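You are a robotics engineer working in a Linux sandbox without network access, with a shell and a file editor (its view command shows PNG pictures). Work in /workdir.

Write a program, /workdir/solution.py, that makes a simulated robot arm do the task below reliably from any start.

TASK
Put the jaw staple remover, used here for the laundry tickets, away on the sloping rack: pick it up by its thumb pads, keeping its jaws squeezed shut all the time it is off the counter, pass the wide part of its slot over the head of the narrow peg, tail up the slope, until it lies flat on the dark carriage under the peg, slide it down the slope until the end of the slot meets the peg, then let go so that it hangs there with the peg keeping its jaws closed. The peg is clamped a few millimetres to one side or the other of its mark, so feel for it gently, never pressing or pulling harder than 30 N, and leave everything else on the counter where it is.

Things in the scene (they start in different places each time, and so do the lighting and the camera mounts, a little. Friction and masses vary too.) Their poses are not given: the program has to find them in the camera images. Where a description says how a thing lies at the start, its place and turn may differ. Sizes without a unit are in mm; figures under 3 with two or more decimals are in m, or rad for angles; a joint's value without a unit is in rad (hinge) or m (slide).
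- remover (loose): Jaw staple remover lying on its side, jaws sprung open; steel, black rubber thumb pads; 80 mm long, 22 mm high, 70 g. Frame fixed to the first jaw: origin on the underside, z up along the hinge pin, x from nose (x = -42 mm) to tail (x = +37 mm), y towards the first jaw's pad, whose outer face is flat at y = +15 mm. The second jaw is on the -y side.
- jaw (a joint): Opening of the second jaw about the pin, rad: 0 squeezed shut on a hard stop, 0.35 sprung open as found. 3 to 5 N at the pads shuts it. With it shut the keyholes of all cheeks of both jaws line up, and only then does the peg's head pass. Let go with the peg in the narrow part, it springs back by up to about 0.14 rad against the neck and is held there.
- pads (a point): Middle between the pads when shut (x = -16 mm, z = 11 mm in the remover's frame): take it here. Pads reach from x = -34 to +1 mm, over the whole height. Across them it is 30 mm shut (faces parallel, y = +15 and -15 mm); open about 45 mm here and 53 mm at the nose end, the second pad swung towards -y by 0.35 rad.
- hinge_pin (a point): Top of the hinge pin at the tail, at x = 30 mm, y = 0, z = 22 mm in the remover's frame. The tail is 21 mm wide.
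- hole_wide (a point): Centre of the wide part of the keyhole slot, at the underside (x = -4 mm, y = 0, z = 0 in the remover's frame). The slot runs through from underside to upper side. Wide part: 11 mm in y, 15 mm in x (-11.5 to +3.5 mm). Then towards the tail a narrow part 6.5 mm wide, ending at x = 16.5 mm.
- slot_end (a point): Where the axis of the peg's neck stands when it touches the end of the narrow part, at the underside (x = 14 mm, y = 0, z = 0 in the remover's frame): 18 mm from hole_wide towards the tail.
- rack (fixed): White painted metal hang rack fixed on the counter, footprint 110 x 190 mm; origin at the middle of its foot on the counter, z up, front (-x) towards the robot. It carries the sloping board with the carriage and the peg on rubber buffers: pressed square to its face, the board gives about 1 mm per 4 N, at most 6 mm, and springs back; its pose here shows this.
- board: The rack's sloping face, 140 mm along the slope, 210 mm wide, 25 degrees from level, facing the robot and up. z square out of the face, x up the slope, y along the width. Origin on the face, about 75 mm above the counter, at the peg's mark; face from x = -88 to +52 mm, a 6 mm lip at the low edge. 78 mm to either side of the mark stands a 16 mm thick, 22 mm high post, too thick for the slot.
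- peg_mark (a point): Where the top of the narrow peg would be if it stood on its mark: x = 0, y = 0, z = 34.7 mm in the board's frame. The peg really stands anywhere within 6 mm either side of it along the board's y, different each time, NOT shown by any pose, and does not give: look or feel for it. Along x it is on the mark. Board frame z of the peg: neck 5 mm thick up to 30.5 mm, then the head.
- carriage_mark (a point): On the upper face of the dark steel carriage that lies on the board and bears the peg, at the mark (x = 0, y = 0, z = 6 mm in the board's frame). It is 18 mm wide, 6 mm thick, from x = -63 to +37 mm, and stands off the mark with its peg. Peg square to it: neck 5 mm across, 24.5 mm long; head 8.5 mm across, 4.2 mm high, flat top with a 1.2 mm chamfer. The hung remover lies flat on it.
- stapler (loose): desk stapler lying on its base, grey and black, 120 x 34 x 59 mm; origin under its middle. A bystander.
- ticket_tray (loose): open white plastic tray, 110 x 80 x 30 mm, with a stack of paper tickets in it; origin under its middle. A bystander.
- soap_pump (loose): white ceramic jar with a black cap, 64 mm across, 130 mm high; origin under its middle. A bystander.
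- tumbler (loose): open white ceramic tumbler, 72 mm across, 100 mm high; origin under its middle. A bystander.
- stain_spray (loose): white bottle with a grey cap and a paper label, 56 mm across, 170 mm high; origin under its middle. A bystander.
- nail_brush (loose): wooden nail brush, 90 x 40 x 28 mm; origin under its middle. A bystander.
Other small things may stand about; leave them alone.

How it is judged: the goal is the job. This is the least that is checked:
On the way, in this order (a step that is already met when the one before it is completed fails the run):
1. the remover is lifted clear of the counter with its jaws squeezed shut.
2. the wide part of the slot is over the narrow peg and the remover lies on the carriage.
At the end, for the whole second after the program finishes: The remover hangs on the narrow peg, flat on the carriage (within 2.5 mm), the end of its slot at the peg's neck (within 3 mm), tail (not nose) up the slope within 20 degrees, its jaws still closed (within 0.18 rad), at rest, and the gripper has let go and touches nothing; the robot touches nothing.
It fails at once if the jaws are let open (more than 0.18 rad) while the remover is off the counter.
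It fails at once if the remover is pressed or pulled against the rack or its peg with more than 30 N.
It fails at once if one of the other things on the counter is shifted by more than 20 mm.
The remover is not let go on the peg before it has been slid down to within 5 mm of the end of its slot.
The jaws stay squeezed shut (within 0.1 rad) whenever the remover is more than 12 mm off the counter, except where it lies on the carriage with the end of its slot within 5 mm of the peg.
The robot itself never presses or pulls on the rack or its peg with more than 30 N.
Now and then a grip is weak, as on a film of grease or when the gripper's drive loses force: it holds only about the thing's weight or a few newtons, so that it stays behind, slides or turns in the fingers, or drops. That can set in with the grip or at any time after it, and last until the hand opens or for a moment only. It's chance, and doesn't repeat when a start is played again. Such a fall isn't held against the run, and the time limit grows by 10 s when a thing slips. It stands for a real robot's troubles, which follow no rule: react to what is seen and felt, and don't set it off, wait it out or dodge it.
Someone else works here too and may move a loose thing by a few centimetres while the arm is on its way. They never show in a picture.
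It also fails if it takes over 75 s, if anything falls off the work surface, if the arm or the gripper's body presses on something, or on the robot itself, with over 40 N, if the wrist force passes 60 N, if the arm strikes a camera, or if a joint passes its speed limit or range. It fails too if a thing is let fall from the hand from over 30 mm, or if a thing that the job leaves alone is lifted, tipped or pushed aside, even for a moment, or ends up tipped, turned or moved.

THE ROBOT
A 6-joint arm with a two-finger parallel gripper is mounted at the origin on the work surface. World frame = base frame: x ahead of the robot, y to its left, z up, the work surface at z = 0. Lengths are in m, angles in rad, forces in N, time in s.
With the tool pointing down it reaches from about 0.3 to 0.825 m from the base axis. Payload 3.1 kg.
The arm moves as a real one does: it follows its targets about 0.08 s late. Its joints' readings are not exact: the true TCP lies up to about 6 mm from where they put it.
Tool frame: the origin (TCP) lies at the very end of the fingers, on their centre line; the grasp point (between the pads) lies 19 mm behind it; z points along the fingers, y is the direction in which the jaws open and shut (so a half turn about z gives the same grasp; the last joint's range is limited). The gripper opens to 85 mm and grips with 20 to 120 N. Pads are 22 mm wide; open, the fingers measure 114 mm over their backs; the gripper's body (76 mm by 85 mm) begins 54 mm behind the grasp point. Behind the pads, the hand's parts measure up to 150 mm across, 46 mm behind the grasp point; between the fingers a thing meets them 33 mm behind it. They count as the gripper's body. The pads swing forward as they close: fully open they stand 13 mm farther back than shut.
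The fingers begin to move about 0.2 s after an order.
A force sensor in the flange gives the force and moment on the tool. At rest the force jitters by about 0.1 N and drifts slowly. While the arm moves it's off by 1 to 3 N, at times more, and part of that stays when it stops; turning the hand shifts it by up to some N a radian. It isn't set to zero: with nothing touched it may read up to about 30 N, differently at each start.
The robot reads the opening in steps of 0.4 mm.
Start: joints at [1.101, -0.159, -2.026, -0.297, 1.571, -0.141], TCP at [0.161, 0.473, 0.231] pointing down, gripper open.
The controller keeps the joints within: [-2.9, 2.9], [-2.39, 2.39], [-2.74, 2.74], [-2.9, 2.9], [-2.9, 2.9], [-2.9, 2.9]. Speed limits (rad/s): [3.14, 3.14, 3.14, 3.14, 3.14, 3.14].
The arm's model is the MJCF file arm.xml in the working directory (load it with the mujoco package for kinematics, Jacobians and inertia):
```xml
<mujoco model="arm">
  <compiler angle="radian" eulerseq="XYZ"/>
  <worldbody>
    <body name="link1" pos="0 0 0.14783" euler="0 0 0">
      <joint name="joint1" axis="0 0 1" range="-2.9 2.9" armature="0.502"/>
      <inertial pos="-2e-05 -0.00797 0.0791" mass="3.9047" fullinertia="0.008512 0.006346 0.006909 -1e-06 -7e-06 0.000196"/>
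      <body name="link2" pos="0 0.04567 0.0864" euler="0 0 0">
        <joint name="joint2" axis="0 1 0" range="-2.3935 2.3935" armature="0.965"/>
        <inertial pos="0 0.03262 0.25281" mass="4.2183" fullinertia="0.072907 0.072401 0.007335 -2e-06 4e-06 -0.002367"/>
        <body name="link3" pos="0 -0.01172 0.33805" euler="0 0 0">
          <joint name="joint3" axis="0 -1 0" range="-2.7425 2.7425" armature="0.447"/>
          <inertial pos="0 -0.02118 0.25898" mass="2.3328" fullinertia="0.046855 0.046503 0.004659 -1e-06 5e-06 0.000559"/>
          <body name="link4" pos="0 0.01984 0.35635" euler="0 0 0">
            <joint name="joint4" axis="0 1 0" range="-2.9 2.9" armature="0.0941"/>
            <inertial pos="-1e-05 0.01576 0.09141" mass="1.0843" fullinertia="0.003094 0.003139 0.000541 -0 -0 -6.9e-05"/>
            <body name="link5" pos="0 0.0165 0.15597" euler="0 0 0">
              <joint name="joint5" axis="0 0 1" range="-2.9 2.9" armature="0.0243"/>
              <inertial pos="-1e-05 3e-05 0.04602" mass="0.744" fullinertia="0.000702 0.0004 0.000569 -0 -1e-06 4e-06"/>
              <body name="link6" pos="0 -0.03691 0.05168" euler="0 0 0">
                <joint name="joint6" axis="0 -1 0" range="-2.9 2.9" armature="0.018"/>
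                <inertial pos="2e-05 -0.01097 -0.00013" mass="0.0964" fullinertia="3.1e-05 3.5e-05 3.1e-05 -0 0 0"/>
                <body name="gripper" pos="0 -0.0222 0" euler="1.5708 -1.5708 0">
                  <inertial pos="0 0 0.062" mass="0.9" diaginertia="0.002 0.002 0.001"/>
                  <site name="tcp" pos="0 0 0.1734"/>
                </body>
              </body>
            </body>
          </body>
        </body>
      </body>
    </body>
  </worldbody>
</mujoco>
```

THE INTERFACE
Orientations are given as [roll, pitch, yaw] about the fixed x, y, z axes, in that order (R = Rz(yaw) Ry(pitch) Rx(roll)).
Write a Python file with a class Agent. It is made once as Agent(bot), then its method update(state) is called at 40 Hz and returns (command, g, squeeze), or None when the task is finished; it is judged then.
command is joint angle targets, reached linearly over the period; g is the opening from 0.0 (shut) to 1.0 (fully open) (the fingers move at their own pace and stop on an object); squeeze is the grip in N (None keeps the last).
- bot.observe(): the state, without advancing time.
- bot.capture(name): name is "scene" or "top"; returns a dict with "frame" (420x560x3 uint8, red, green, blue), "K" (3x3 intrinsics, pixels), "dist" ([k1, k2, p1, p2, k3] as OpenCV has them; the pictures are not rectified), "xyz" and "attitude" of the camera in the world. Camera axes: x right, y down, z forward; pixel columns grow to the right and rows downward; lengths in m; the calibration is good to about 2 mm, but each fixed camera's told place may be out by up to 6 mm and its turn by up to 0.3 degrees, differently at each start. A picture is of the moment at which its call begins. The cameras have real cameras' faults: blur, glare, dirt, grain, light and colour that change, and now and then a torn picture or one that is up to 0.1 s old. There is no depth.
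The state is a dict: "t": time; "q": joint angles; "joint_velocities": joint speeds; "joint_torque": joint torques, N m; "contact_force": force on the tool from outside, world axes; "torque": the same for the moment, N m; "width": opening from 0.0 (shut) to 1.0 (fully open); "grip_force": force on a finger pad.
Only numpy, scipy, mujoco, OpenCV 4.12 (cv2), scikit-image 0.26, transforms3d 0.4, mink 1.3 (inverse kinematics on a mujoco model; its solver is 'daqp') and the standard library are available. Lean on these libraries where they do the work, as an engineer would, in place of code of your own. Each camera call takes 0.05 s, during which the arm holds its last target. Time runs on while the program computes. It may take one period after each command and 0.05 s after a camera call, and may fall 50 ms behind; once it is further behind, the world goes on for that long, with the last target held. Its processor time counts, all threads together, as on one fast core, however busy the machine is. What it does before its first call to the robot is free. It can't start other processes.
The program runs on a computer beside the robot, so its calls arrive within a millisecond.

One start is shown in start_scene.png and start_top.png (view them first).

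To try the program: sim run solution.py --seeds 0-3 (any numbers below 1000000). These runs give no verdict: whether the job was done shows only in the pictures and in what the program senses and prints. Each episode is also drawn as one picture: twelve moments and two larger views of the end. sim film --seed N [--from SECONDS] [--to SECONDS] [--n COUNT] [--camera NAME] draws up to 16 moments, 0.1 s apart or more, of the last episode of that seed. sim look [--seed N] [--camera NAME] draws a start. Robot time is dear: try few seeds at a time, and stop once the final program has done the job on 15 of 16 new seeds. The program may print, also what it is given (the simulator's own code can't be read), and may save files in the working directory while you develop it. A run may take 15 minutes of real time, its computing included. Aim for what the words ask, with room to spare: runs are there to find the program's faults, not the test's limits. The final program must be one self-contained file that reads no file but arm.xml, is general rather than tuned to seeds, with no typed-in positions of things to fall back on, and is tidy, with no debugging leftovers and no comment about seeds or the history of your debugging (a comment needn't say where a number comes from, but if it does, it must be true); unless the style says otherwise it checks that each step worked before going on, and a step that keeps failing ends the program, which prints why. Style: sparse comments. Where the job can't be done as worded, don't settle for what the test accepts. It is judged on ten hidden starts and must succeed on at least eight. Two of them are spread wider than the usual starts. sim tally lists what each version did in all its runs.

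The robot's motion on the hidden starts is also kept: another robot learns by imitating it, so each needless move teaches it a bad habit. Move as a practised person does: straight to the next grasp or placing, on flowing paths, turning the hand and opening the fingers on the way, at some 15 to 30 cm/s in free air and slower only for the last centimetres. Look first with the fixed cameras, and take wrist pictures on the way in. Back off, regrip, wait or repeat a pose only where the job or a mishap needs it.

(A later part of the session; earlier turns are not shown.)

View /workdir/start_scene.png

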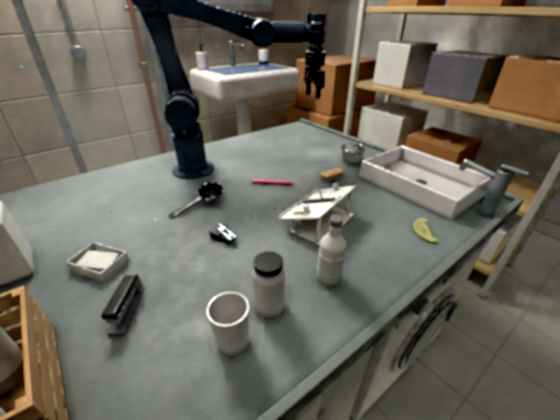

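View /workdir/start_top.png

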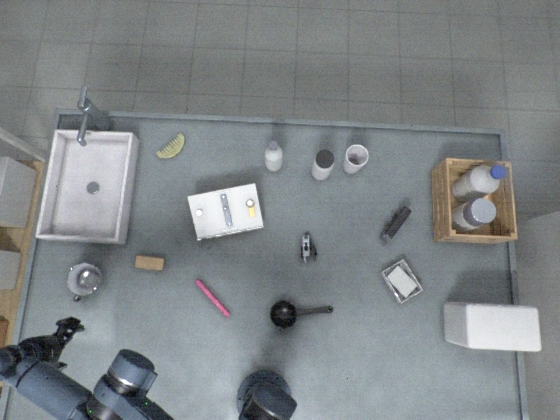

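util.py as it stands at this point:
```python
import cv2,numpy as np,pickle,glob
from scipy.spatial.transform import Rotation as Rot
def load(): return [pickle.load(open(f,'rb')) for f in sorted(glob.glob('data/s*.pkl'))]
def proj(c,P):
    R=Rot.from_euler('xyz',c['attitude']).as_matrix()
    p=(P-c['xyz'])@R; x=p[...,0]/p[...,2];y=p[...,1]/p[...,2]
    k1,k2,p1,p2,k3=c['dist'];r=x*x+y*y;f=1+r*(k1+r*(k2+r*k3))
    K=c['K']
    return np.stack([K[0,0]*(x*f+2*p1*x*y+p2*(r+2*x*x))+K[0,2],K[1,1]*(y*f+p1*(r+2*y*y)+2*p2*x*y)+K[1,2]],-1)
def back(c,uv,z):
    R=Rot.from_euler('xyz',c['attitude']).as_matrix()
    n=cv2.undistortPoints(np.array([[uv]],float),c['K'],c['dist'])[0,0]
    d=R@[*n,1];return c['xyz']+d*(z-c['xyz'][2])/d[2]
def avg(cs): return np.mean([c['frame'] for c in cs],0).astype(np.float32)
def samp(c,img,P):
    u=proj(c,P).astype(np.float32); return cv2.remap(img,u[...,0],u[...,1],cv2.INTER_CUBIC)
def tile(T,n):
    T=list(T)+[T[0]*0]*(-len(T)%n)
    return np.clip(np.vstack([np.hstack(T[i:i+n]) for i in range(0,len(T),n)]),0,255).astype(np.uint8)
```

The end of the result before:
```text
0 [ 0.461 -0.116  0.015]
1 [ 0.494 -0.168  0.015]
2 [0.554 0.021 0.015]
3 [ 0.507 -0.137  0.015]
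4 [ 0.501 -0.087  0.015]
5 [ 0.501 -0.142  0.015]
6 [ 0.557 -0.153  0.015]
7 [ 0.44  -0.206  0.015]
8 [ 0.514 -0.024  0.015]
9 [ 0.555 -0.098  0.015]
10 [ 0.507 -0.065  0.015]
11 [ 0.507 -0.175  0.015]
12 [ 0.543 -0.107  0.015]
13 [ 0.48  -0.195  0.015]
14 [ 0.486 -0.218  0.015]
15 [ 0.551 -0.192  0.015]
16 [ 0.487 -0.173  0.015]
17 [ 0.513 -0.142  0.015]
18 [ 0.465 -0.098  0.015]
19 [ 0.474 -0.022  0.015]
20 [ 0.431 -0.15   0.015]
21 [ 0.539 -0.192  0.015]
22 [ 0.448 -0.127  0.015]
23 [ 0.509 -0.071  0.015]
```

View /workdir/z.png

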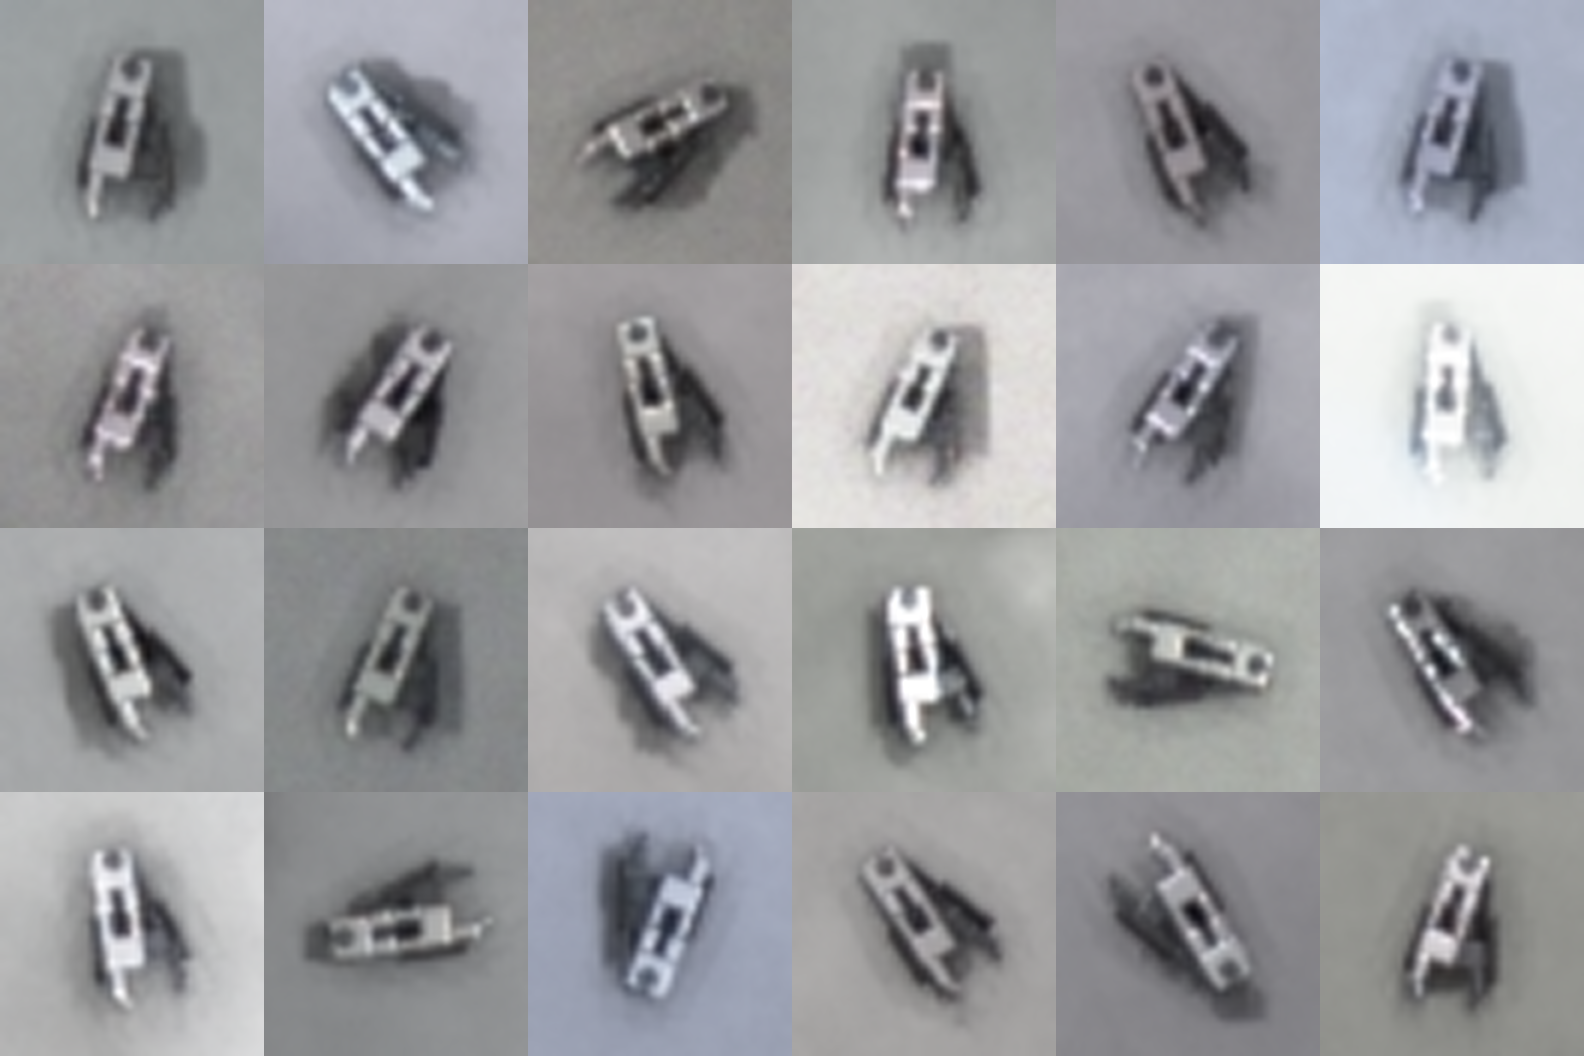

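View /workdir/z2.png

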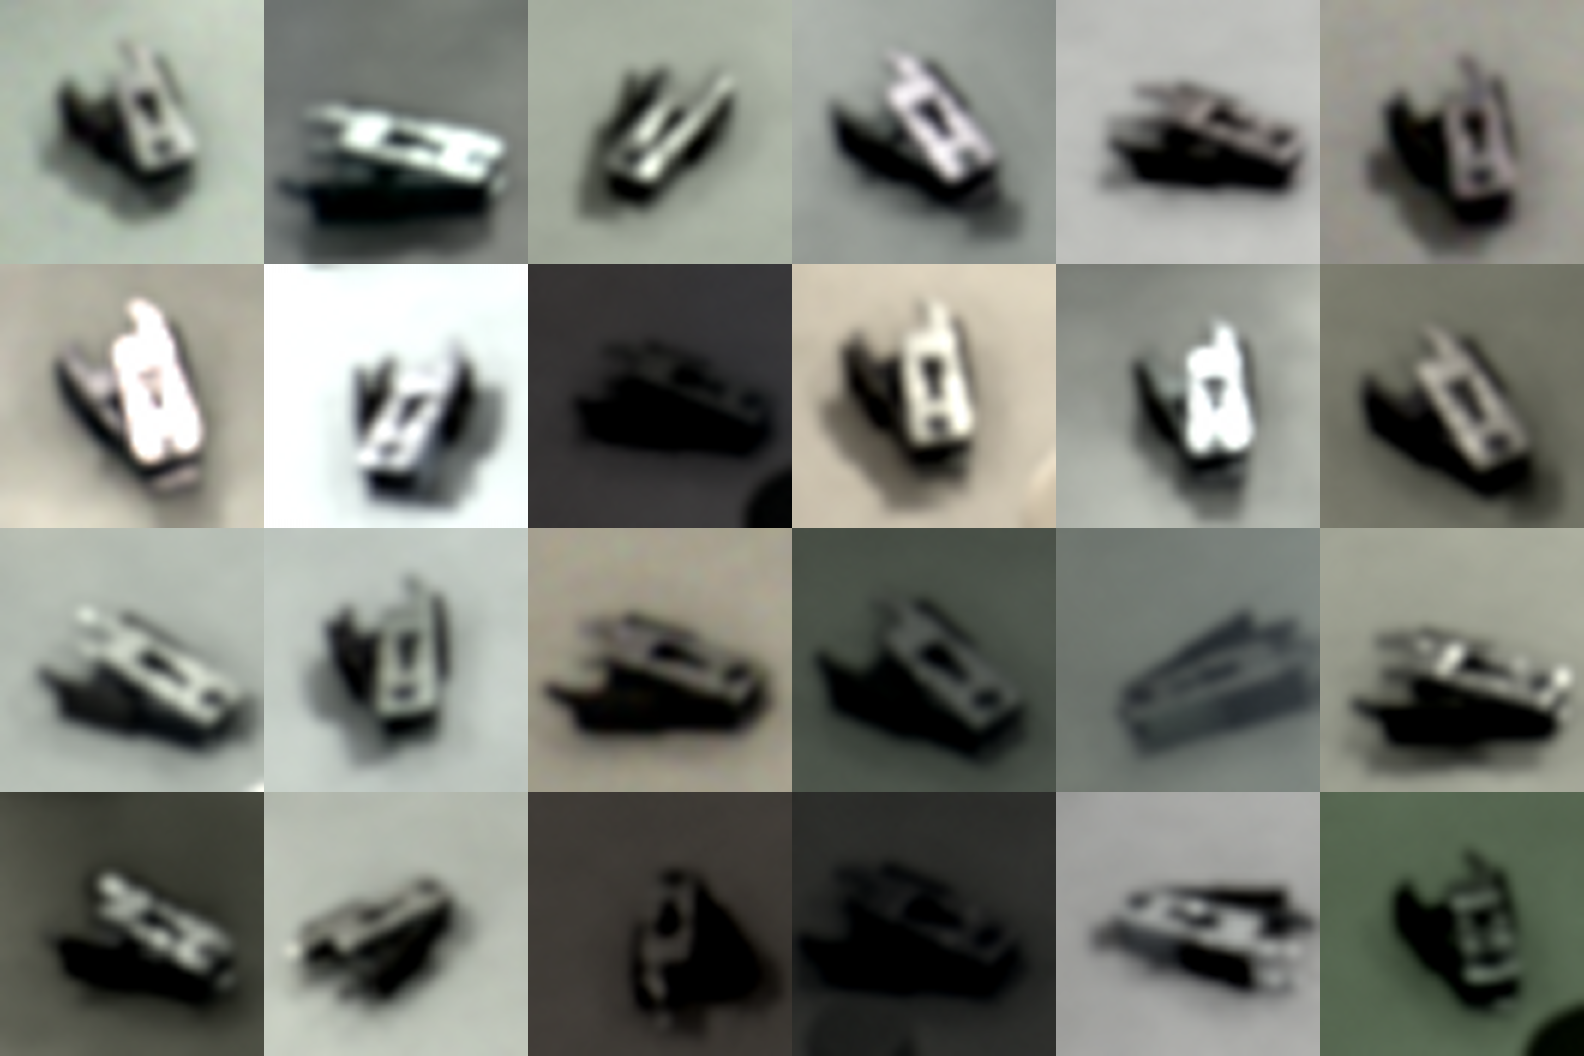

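```bash
cd /workdir; cat > v2.py <<'E'
from util import *
from scipy.optimize import minimize
D=load();P0=np.load('rem0.npy')
# grid 0.5mm
g=np.arange(-60,60,.5)+.25;X,Y=np.meshgrid(g,g)
def box(x0,x1,y0,y1,X=X,Y=Y): return (X>x0)&(X<x1)&(Y>y0)&(Y<y1)
c,s=np.cos(.35),np.sin(.35);X2=c*(X-30)+s*Y+30;Y2=-s*(X-30)+c*Y
T=np.zeros_like(X)
T[box(-34,37,-15,10,X2,Y2)]=-1;T[box(-34,1,10,15)]=-1
T[box(-25,37,-10.5,10.5)|box(-42,-25,4,10)]=.6
T[box(-11.5,3.5,-5.5,5.5)|box(0,16.5,-3.25,3.25)|(np.hypot(X-30,Y)<4.5)]=-1
T=cv2.GaussianBlur(T,(0,0),4)
def view(c,img,p,st=1):
    cc,ss=np.cos(p[2]),np.sin(p[2]);x=X[::st,::st];y=Y[::st,::st]
    return samp(c,img,np.stack([p[0]+cc*x-ss*y,p[1]+ss*x+cc*y,x*0+22],-1)/1000)
poses=[]
for it in range(2):
  A=[]
  for i,d in enumerate(D):
    c=d['top'][0];img=avg(d['top']).mean(2)
    t=T[::3,::3].ravel();t=t-t.mean();t/=np.linalg.norm(t)
    def f(p):
        v=view(c,img,[p[0],p[1],p[2]/40],3).ravel();v=v-v.mean();return -v@t/np.linalg.norm(v)
    if it==0:
        st=sorted([[P0[i,0]*1e3+dx,P0[i,1]*1e3+dy,a*40] for a in np.arange(0,6.28,.26) for dx in(-5,0,5) for dy in(-5,0,5)],key=f)[:3]
    else: st=[poses[i]]
    r=min([minimize(f,p,method='Nelder-Mead',options=dict(initial_simplex=np.array(p)+np.vstack([np.zeros(3),3*np.eye(3)]),xatol=.03,fatol=1e-4)) for p in st],key=lambda r:r.fun)
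    if it==0: poses.append(r.x)
    else: poses[i]=r.x
    print(i,r.x.round(1),r.fun)
    v=view(c,img,[*r.x[:2],r.x[2]/40]);v=v/np.median(v);A.append(v)
  T0=T;T=np.mean(A,0)
np.save('rem1.npy',np.array(poses)*[.001,.001,1/40])
def show(T):
    I=cv2.cvtColor(cv2.resize(np.clip(T*170,0,255).astype(np.uint8),None,fx=4,fy=4),cv2.COLOR_GRAY2BGR)
    for k in range(0,960,80): I[k,::4]=(0,0,255);I[::4,k]=(0,0,255)
    return I
cv2.imwrite('z.png',np.hstack([show(T),show(T0*0+np.std(A,0)*4)]))
E
python v2.py | tail -24
cat > v3.py <<'E'
from util import *
D=load()
pp=[(112,98),(428,112),(754,110),(1118,100),(118,356),(438,370),(760,358),(1106,372),(87,615),(438,632),(772,625),(1135,632),(106,890),(446,876),(794,872),(1137,896),(155,1123),(457,1142),(776,1135),(1132,1155),(108,1440),(450,1422),(758,1385),(1128,1405)]
T=[];S=[];PP=[]
for i,d in enumerate(D):
    u=(pp[i][0]%340+110,pp[i][1]%260+100);c=d['top'][0]
    P=back(c,u,.068);PP.append(P);print(i,P.round(3))
    T.append(cv2.resize(avg(d['top'])[u[1]-40:u[1]+40,u[0]-48:u[0]+48,::-1],None,fx=4,fy=4,interpolation=cv2.INTER_CUBIC))
np.save('rack0.npy',PP)
cv2.imwrite('z2.png',tile(T,5))
E
python v3.py
```

View /workdir/z.png

View /workdir/z2.png

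```text
0 [ 464.8 -107.7  241.4] -0.9376763105392456
1 [ 494.2 -157.7   22.7] -0.9228899478912354
2 [559.4  22.2 205.1] -0.8624903559684753
3 [ 503.2 -133.   250. ] -0.9102386236190796
4 [501.1 -76.6  17. ] -0.8979966044425964
5 [ 505.4 -137.   236.1] -0.904340386390686
6 [ 555.6 -148.6  237.6] -0.9471880793571472
7 [ 443.1 -206.3  222.9] -0.9009531736373901
8 [517.3 -16.4  12.8] -0.9170281291007996
9 [558.  -92.5 233.6] -0.9318567514419556
10 [511.6 -62.8 230.3] -0.9356887936592102
11 [ 508.3 -169.4   -1.8] -0.941434383392334
12 [546.3 -97.2   9.9] -0.8726394772529602
13 [ 483.8 -189.9  234.7] -0.9524306654930115
14 [ 488.  -211.9   20.6] -0.8636964559555054
15 [ 553.2 -184.4    3.8] -0.7466063499450684
16 [ 492.  -177.8  181.8] -0.9329472780227661
17 [ 513.9 -132.9   21.6] -0.9048188328742981
18 [467.8 -88.6   9.3] -0.9325942397117615
19 [471.3 -23.4  67.2] -0.8996188044548035
20 [ 429.1 -151.   105.2] -0.9127940535545349
21 [ 545.5 -185.    14.1] -0.9227797389030457
22 [ 451.1 -129.7  149.2] -0.8535548448562622
23 [514.8 -68.7 235.9] -0.9033345580101013
0 [0.61  0.158 0.068]
1 [0.568 0.253 0.068]
2 [0.6   0.283 0.068]
3 [0.581 0.229 0.068]
4 [0.578 0.173 0.068]
5 [0.58  0.205 0.068]
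6 [0.603 0.261 0.068]
7 [0.584 0.233 0.068]
8 [0.585 0.268 0.068]
9 [0.58  0.214 0.068]
10 [0.556 0.221 0.068]
11 [0.546 0.175 0.068]
12 [0.579 0.181 0.068]
13 [0.608 0.195 0.068]
14 [0.599 0.161 0.068]
15 [0.526 0.171 0.068]
16 [0.66  0.052 0.068]
17 [0.574 0.175 0.068]
18 [0.564 0.241 0.068]
19 [0.566 0.163 0.068]
20 [0.488 0.172 0.068]
21 [0.575 0.164 0.068]
22 [0.628 0.292 0.068]
23 [0.568 0.18  0.068]
```

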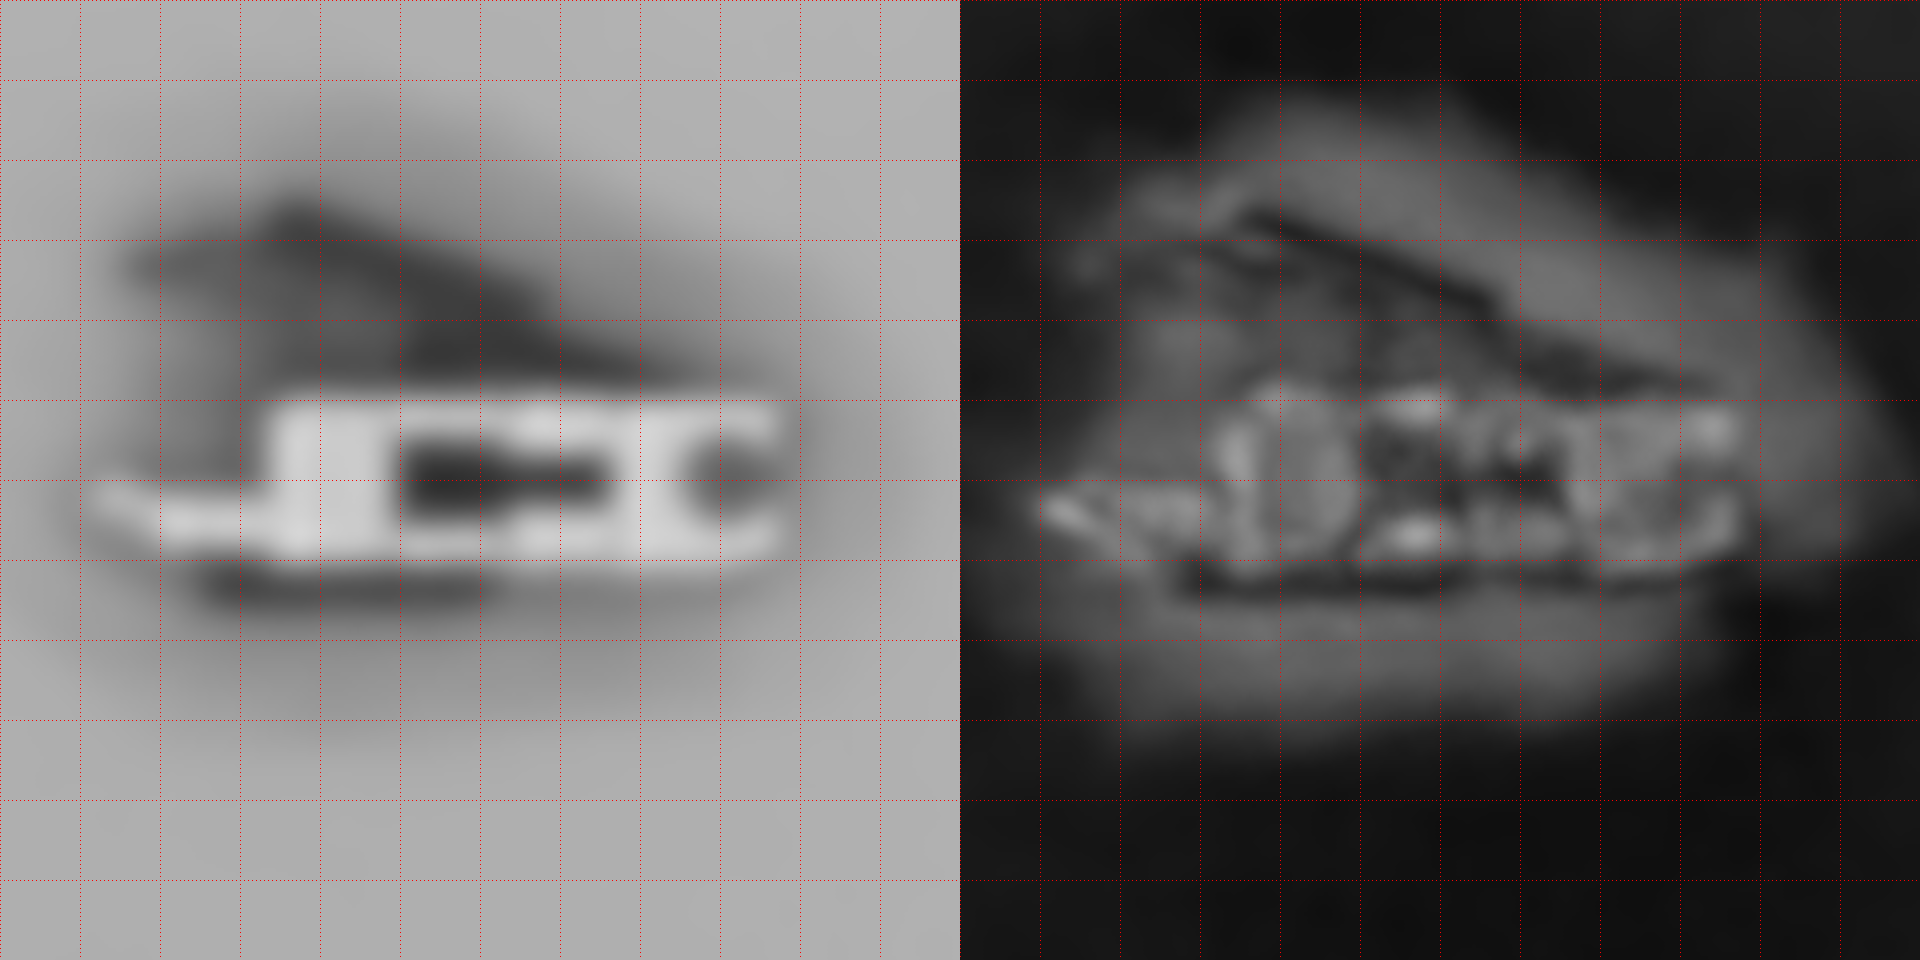

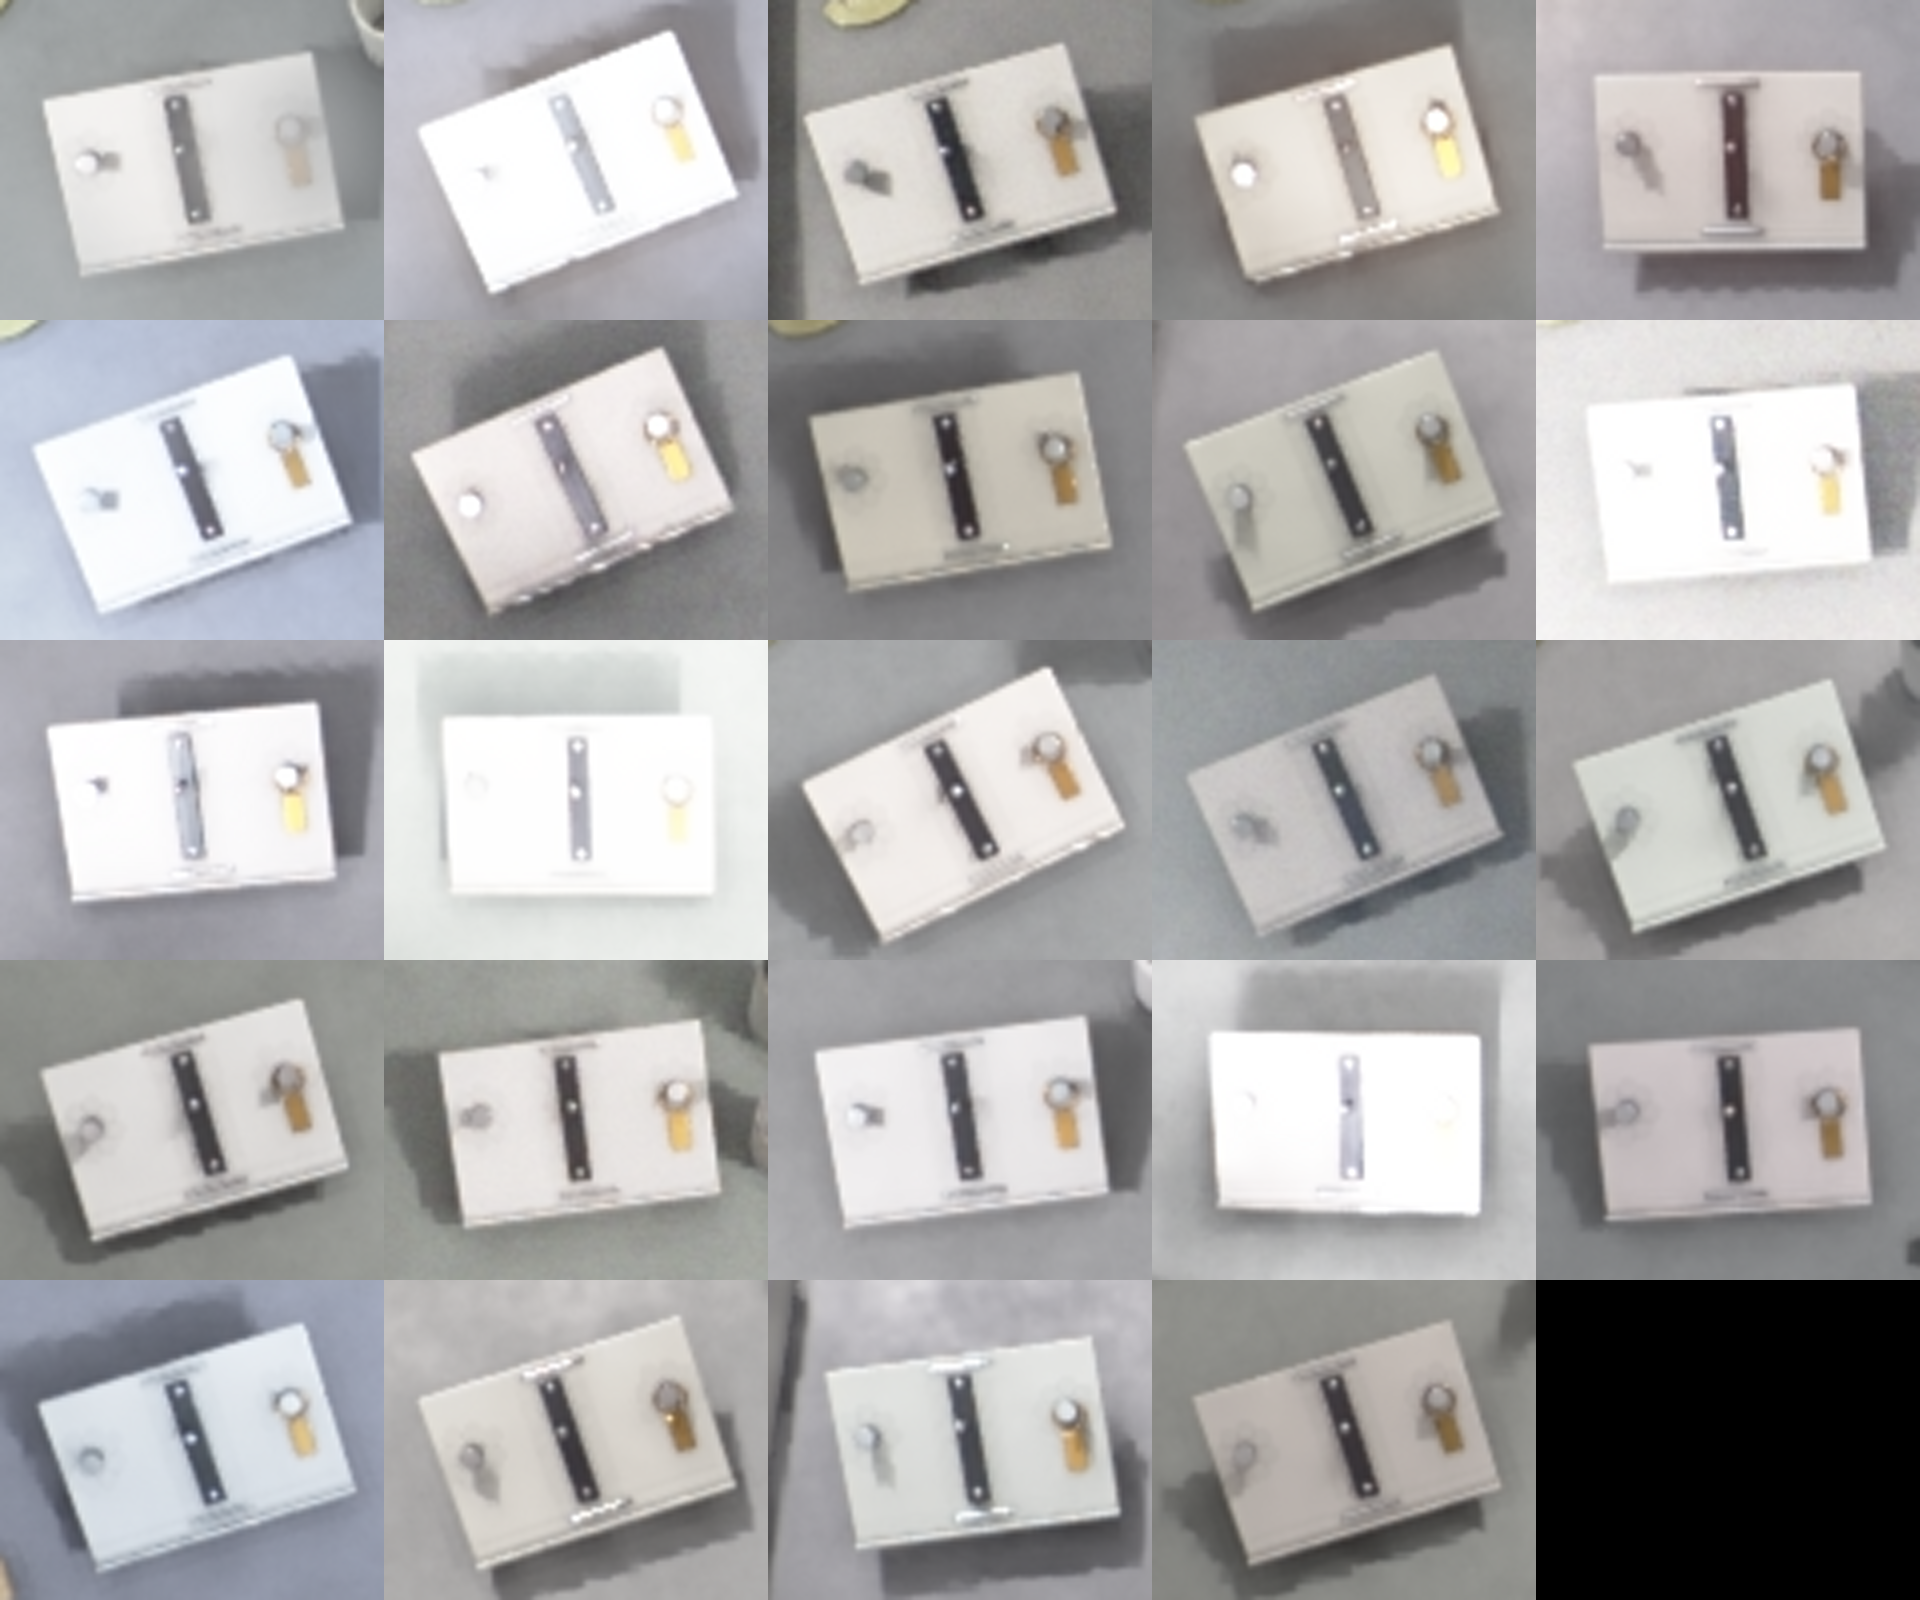

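```bash
cd /workdir; cat > vis.py <<'E'
import cv2
import mink
import mujoco
import numpy as np
from scipy.optimize import least_squares, minimize
from scipy.spatial.transform import Rotation, Slerp

cv2.setNumThreads(1)

MM = 1e-3
DT = 0.025
SLOPE = np.radians(25)
BOARD_HEIGHT = 75 * MM
REMOVER_HEIGHT = 22 * MM
JAW_OPEN = 0.35
PIN_X = 30 * MM


def rot_z(angle):
    c, s = np.cos(angle), np.sin(angle)
    return np.array([[c, -s, 0], [s, c, 0], [0, 0, 1]])


def board_axes(yaw):
    c, s = np.cos(SLOPE), np.sin(SLOPE)
    return rot_z(yaw) @ np.array([[c, 0, -s], [0, 1, 0], [s, 0, c]])


def wrap(angle):
    return (angle + np.pi) % (2 * np.pi) - np.pi


def unit(values):
    values = values - values.mean()
    return values / (np.linalg.norm(values) + 1e-9)


class View:
    """A grey picture that can be sampled at world points."""

    def __init__(self, shots):
        frames = [shot["frame"].astype(np.float32) @ np.full(3, 1 / 3, np.float32) for shot in shots]
        if len(frames) == 3:
            a, b, c = frames
            frames = [np.maximum(np.minimum(a, b), np.minimum(np.maximum(a, b), c))]
        self.grey = frames[0]
        self.K, self.dist, self.xyz = (np.asarray(shots[0][k]) for k in ("K", "dist", "xyz"))
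        self.axes = Rotation.from_euler("xyz", shots[0]["attitude"]).as_matrix()

    def sample(self, points):
        p = (points - self.xyz) @ self.axes
        x, y = p[..., 0] / p[..., 2], p[..., 1] / p[..., 2]
        k1, k2, p1, p2, k3 = self.dist
        r = x * x + y * y
        radial = 1 + r * (k1 + r * (k2 + r * k3))
        u = self.K[0, 0] * (x * radial + 2 * p1 * x * y + p2 * (r + 2 * x * x)) + self.K[0, 2]
        v = self.K[1, 1] * (y * radial + p1 * (r + 2 * y * y) + 2 * p2 * x * y) + self.K[1, 2]
        values = cv2.remap(self.grey, np.atleast_2d(u).astype(np.float32), np.atleast_2d(v).astype(np.float32),
                           cv2.INTER_CUBIC, borderMode=cv2.BORDER_REPLICATE)
        return values.reshape(u.shape)


def plane(xs, ys, z):
    x, y = np.meshgrid(xs, ys)
    return np.stack([x, y, np.full_like(x, z)], -1)


def box(x, y, x0, x1, y0, y1):
    return (x > x0) & (x < x1) & (y > y0) & (y < y1)


def candidates(view, templates, region, z, step, count):
    """Best separate matches (x, y, yaw) of turned templates in the level plane at height z."""
    half = len(templates[0][1]) // 2
    xs = np.arange(region[0] - half * step, region[1] + (half + 1) * step, step)
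    ys = np.arange(region[2] - half * step, region[3] + (half + 1) * step, step)
    image = view.sample(plane(xs, ys, z))
    scores = np.array([cv2.matchTemplate(image, t, cv2.TM_CCOEFF_NORMED) for _, t in templates])
    best = scores.max(0)
    found = []
    for _ in range(count):
        row, col = np.unravel_index(best.argmax(), best.shape)
        found.append(np.array([xs[col + half], ys[row + half], templates[scores[:, row, col].argmax()][0]]))
        cv2.circle(best, (int(col), int(row)), 3, -1, -1)
    return found


def turned(image, pitch, step, half, angles):
    centre = np.full(2, (len(image) - 1) / 2)
    templates = []
    for angle in angles:
        A = rot_z(-angle)[:2, :2] * step / pitch
        M = np.c_[A, centre - A @ [half, half]]
        templates.append((angle, cv2.warpAffine(image, M, (2 * half + 1,) * 2,
                                                flags=cv2.INTER_LINEAR | cv2.WARP_INVERSE_MAP)))
    return templates


class RemoverFinder:
    """Matches the top outline of the open remover, lying on either side (side = +1 or -1)."""

    STEP = 3 * MM

    def __init__(self):
        ticks = np.arange(-60, 60.1, 0.5)
        x, y = np.meshgrid(ticks, ticks)
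        c, s = np.cos(JAW_OPEN), np.sin(JAW_OPEN)
        x2, y2 = c * (x - 30) + s * y + 30, c * y - s * (x - 30)
        slot = box(x, y, -11.5, 3.5, -5.5, 5.5) | box(x, y, 0, 16.5, -3.25, 3.25)
        pin = np.hypot(x - 30, y) < 5
        body = box(x, y, -27, 37, -10.5, 10.5) | box(x, y, -41, -26, 1.5, 9) | box(x, y, -48, -40, 0, 4.5)
        pads = (box(x, y, -34, 1, 10.5, 15) | box(x2, y2, -34, 1, -15, -10)) & ~body
        second = (box(x2, y2, -27, 30, -10.5, 10) | box(x2, y2, -46, -26, -9, -1)) & ~body & ~pads
        layers = [cv2.GaussianBlur(m.astype(np.float32), (0, 0), 3.2)
                  for m in (body & ~slot & ~pin, slot, pin, pads, second)]
        outline = (body | pads | second).astype(np.float32)
        layers.append(cv2.GaussianBlur(outline, (0, 0), 14) * (1 - sum(layers)))
        look = np.tensordot(np.float32([0.2, -0.6, -0.35, -0.6, -0.45, -0.4]), layers, 1)
        angles = np.radians(np.arange(0, 360, 12))
        self.templates = {side: turned(np.ascontiguousarray(look[::side]), 0.5 * MM, self.STEP, 17, angles)
                          for side in (1, -1)}
        keep = cv2.GaussianBlur(outline, (0, 0), 8) > 0.04
        keep &= (x % 1.5 == 0) & (y % 1.5 == 0)
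        self.points = np.c_[x[keep], y[keep], np.full(keep.sum(), 22.0)] * MM
        self.look = unit(look[keep])
        self.basis = np.linalg.qr(np.c_[np.ones(keep.sum()), self.points[:, :2],
                                        np.transpose([layer[keep] for layer in layers])])[0]

    def pixels(self, view, pose, side):
        return unit(view.sample(self.points * [1, side, 1] @ rot_z(pose[2]).T + [pose[0], pose[1], 0]))

    def refine(self, view, pose, side):
        scale = np.array([MM, MM, 0.03])

        def residual(d):
            values = self.pixels(view, pose + (d - 10) * scale, side)
            return values - self.basis @ (self.basis.T @ values)

        fit = least_squares(residual, np.full(3, 10.0), diff_step=0.03, xtol=2e-3, max_nfev=10)
        pose = pose + (fit.x - 10) * scale
        return float(self.pixels(view, pose, side) @ self.look), pose, side

    def find(self, view, region, sides=(1,), count=3):
        return max((self.refine(view, guess, side) for side in sides for guess in
                    candidates(view, self.templates[side], region, REMOVER_HEIGHT, self.STEP, count)),
                   key=lambda fit: fit[0])


class RackFinder:
    """Fits the edges of the board and of the carriage on it."""

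    STEP = 5 * MM
    # Each edge: its two ends in the board's frame (mm) and the direction of its brighter side.
    BOARD = [((-80, 105, 0), (46, 105, 0), (0, -1, 0)), ((-80, -105, 0), (46, -105, 0), (0, 1, 0)),
             ((52, -98, 0), (52, 98, 0), (-1, 0, 0)), ((-88, -98, 5), (-88, 98, 5), (1, 0, 0))]
    CARRIAGE = [((-58, 9, 4), (32, 9, 4), (0, 1, 0)), ((-58, -9, 4), (32, -9, 4), (0, -1, 0))]

    def __init__(self):
        ticks = np.arange(-170, 171.0)
        x, y = np.meshgrid(ticks, ticks)
        board = box(x, y, -86, 51, -105, 105).astype(np.float32)
        look = board - cv2.GaussianBlur(board, (0, 0), 14) - box(x, y, -62, 36, -9, 9).astype(np.float32)
        self.templates = turned(cv2.GaussianBlur(look, (0, 0), 3), MM, self.STEP, 27,
                                np.radians(np.arange(-84, 85, 6)))
        edges = self.BOARD + self.CARRIAGE
        self.points = np.array([np.linspace(a, b, 40) for a, b, _ in edges]) * MM
        self.bright = np.array([n for _, _, n in edges])[:, None] * MM

    def contrasts(self, view, pose, reach):
        points = self.points.copy()
        points[len(self.BOARD):, :, 1] += pose[3]
        axes, origin = board_axes(pose[2]), [pose[0], pose[1], BOARD_HEIGHT]
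        light, dark = (view.sample((points + s * reach * self.bright) @ axes.T + origin) for s in (1, -1))
        return (light - dark).mean(1)

    def refine(self, view, guess):
        pose, scale = np.r_[guess, 0], np.array([MM, MM, 0.01, MM])
        for reach in (6, 2):
            def cost(d):
                return -np.arcsinh(self.contrasts(view, pose + d * scale, reach) / 20).sum()
            simplex = np.vstack([np.zeros(4), np.eye(4) * reach / 2])
            pose = pose + scale * minimize(cost, np.zeros(4), method="Nelder-Mead", options=dict(
                initial_simplex=simplex, xatol=reach / 20, fatol=1, maxfev=120)).x
        return float(np.arcsinh(self.contrasts(view, pose, 2) / 3).mean()), pose

    def find(self, view, region):
        return max((self.refine(view, guess) for guess in
                    candidates(view, self.templates, region, BOARD_HEIGHT, self.STEP, 3)),
                   key=lambda fit: fit[0])
E
cat > t1.py <<'E'
from util import *
from vis import *
import time
D=load();R1=np.load('rem1.npy');K0=np.load('rack0.npy')
rf=RemoverFinder();kf=RackFinder();reg=(.25,.82,-.5,.5);A=[];B=[]
for i,d in enumerate(D):
    v=View(d['top'][:3]);t=time.process_time()
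    s,p,_=rf.find(v,reg);t1=time.process_time();k,q=kf.find(v,reg);t2=time.process_time()
    oth=[round(rf.refine(v,g,1)[0],2) for g in candidates(v,rf.templates[1],reg,.022,.003,12) if np.hypot(*(g-p)[:2])>.04]
    o2=[round(kf.refine(v,g)[0],2) for g in candidates(v,kf.templates,reg,.075,.005,8) if np.hypot(*(g[:2]-q[:2]))>.04]
    v1=View(d['top'][3:]);s1,p1,_=rf.find(v1,reg);q1=kf.find(v1,reg)[1]
    fl=rf.find(v,(p[0]-.03,p[0]+.03,p[1]-.03,p[1]+.03),(-1,))[0]
    print(i,f'{s:.2f} fl{fl:.2f}',((p-R1[i])[:2]*1e3).round(1),np.degrees(wrap(p[2]-R1[i,2])).round(1),((p1-p)*1e3).round(1),max(oth,default=0),f'| {k:.2f}',max(o2,default=0),(q*1e3).round(1),((q1-q)*1e3).round(1),f'{t1-t:.3f} {t2-t1:.3f}')
    g=np.arange(-.12,.12,.0005);P=plane(g,g,0.003)+[0,q[3],0]
    a=v.sample(P@board_axes(q[2]).T+[q[0],q[1],.075]);A.append(a/a[200:280,300:340].mean())
    g=np.arange(-.06,.06,.00025);a=v.sample(plane(g,g,.022)@rot_z(p[2]).T+[p[0],p[1],0]);B.append(a/np.median(a))
def show(T,s):
    I=cv2.cvtColor(cv2.resize(np.clip(T*170,0,255).astype(np.uint8),None,fx=2,fy=2),cv2.COLOR_GRAY2BGR)
    for k in range(0,960,s): I[k,::4]=(0,0,255);I[::4,k]=(0,0,255)
    return I
cv2.imwrite('z.png',np.hstack([show(np.mean(A,0),80),show(np.mean(B,0),80)]))
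E
OMP_NUM_THREADS=1 python t1.py
```

View /workdir/z.png

```text
0 0.92 fl0.62 [0.  0.4] -0.4 [-0.  0. -1.] 0.62 | 3.53 1.17 [624.3 159.9 159.1   4.8] [ 0.   0.   0.5 -0. ] 0.479 0.102
1 0.85 fl0.65 [-0.4  0.4] 0.2 [0.1 0.  1.4] 0.56 | 3.64 2.42 [583.6 256.6 348.6  -4.1] [ 0.   0.  -1.8 -0.2] 0.111 0.149
2 0.83 fl0.66 [0.5 0.7] -0.9 [-0.1  0.1  2.6] 0.6 | 3.88 2.45 [614.1 286.  193.7   3.2] [-0.1 -0.   0.2 -0. ] 0.133 0.141
3 0.91 fl0.59 [-0.3  0.2] -0.6 [-0.   0.   0.3] 0.58 | 3.78 1.4 [594.1 232.6 368.6  -4.6] [-0.1  0.1  0.4 -0.1] 0.126 0.154
4 0.86 fl0.64 [1.2 0.6] -0.7 [-0.2 -0.1 -1.6] 0.58 | 3.54 1.17 [595.5 174.2 100.2  -4.1] [-0.  -0.  -0.3  0.1] 0.107 0.125
5 0.89 fl0.59 [0.1 0.4] -0.9 [-0.  -0.  -0.2] 0.55 | 3.81 2.28 [5.939e+02 2.093e+02 2.588e+02 3.000e-01] [ 0.   0.  -0.7 -0.1] 0.093 0.089
6 0.91 fl0.57 [ 0.6 -0. ] -0.5 [ 0.1 -0.1 -2. ] 0.59 | 3.82 2.74 [617.8 269.8 447.2   0.7] [-0.1  0.   1.7 -0.1] 0.116 0.105
7 0.85 fl0.70 [ 0.2 -0.4] 0.5 [ 0.  -0.  -0.1] 0.54 | 3.76 2.07 [600.1 233.8  82.5   3. ] [ 0.1  0.1 -1.3 -0.1] 0.141 0.173
8 0.87 fl0.62 [1.1 0.5] -0.1 [ 0.  -0.   0.1] 0.62 | 3.55 0.94 [601.7 276.4 487.    3.1] [-0.1  0.1  0.2 -0.1] 0.103 0.136
9 0.90 fl0.64 [0.1 0.3] -0.5 [-0.2  0.1 -2.4] 0.6 | 3.37 2.21 [595.3 214.4  37.3   0.6] [-0.1  0.   2.2  0.1] 0.114 0.147
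10 0.89 fl0.59 [0.1 0.4] -0.8 [ 0.1 -0.1  0.6] 0.55 | 3.71 2.5 [571.4 223.4 116.7   3.9] [ 0.1  0.2  1.8 -0.1] 0.118 0.113
11 0.94 fl0.58 [0.2 0.2] -1.1 [  0.7   0.  -12.3] 0.58 | 2.91 1.02 [560.2 174.8  55.5  -0.7] [ 0.9  0.3  4.6 -0.1] 0.121 0.183
12 0.83 fl0.71 [ 0.5 -0. ] 0.4 [ 0.   0.  -1.4] 0.58 | 3.99 2.4 [591.1 184.6 386.5   1. ] [-0.   0.   1.3  0.1] 0.106 0.126
13 0.92 fl0.62 [0.4 0.4] -0.3 [ 0.  -0.1  0.8] 0.58 | 3.50 2.22 [619.6 200.9 401.8  -2. ] [ 0.   0.1 -0.4  0. ] 0.115 0.114
14 0.82 fl0.75 [0.6 0.2] 0.7 [-0.1 -0.1 -0. ] 0.54 | 3.87 2.4 [611.7 164.9 354.4  -4.9] [-0.1 -0.1 -0.   0.1] 0.096 0.198
15 0.77 fl0.68 [0.6 0.3] 0.7 [-0.  -0.  -0.8] 0.55 | 3.90 2.41 [543.8 174.1 317.2  -2.9] [-0.   0.1 -0.1 -0.1] 0.196 0.268
16 0.89 fl0.65 [ 0.3 -0.4] -0.3 [-0.   0.  -1.5] 0.57 | 3.96 2.43 [674.7  53.3 225.4   6.4] [-0.1  0.   0.5 -0.1] 0.088 0.112
17 0.81 fl0.57 [0.6 1. ] -0.1 [ 0.  -0.  -1.3] 0.62 | 3.92 0.91 [589.8 176.5 162.    0.7] [ 0.1  0.1  0.4 -0.3] 0.109 0.111
18 0.92 fl0.67 [0.5 0.2] -0.2 [0.1 0.  0.4] 0.54 | 3.62 2.5 [580.1 241.9 101.5  -4.4] [ 0.  -0.1  0.   0.2] 0.134 0.164
19 0.89 fl0.57 [-0.  -0.4] -0.5 [-0.  -0.  -0.1] 0.59 | 3.74 2.22 [579.4 162.8  40.8  -3. ] [ 0.  -0.   0.3  0. ] 0.152 0.157
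20 0.85 fl0.70 [ 0.1 -0.7] -0.4 [-0.1  0.1  0.5] 0.52 | 3.88 2.7 [499.4 171.1 156.4   1.2] [ 0.1 -0.  -2.1  0. ] 0.151 0.151
21 0.86 fl0.60 [0.5 0.3] -0.2 [-0.  -0.   0.4] 0.58 | 3.65 1.26 [590.5 166.3 153.    6. ] [ 0.   0.1  0.2 -0.1] 0.090 0.091
22 0.86 fl0.68 [0.9 0.1] -0.4 [ 0.  -0.  -1.6] 0.58 | 3.74 1.64 [643.4 285.5 187.6   2.2] [-0.1 -0.1 -0.2  0. ] 0.121 0.117
23 0.85 fl0.64 [0.7 0.1] 0.1 [ 0.  -0.   0.2] 0.54 | 3.57 2.22 [583.5 181.5 275.3  -2.3] [ 0.  -0.   0.  -0.1] 0.098 0.127
```

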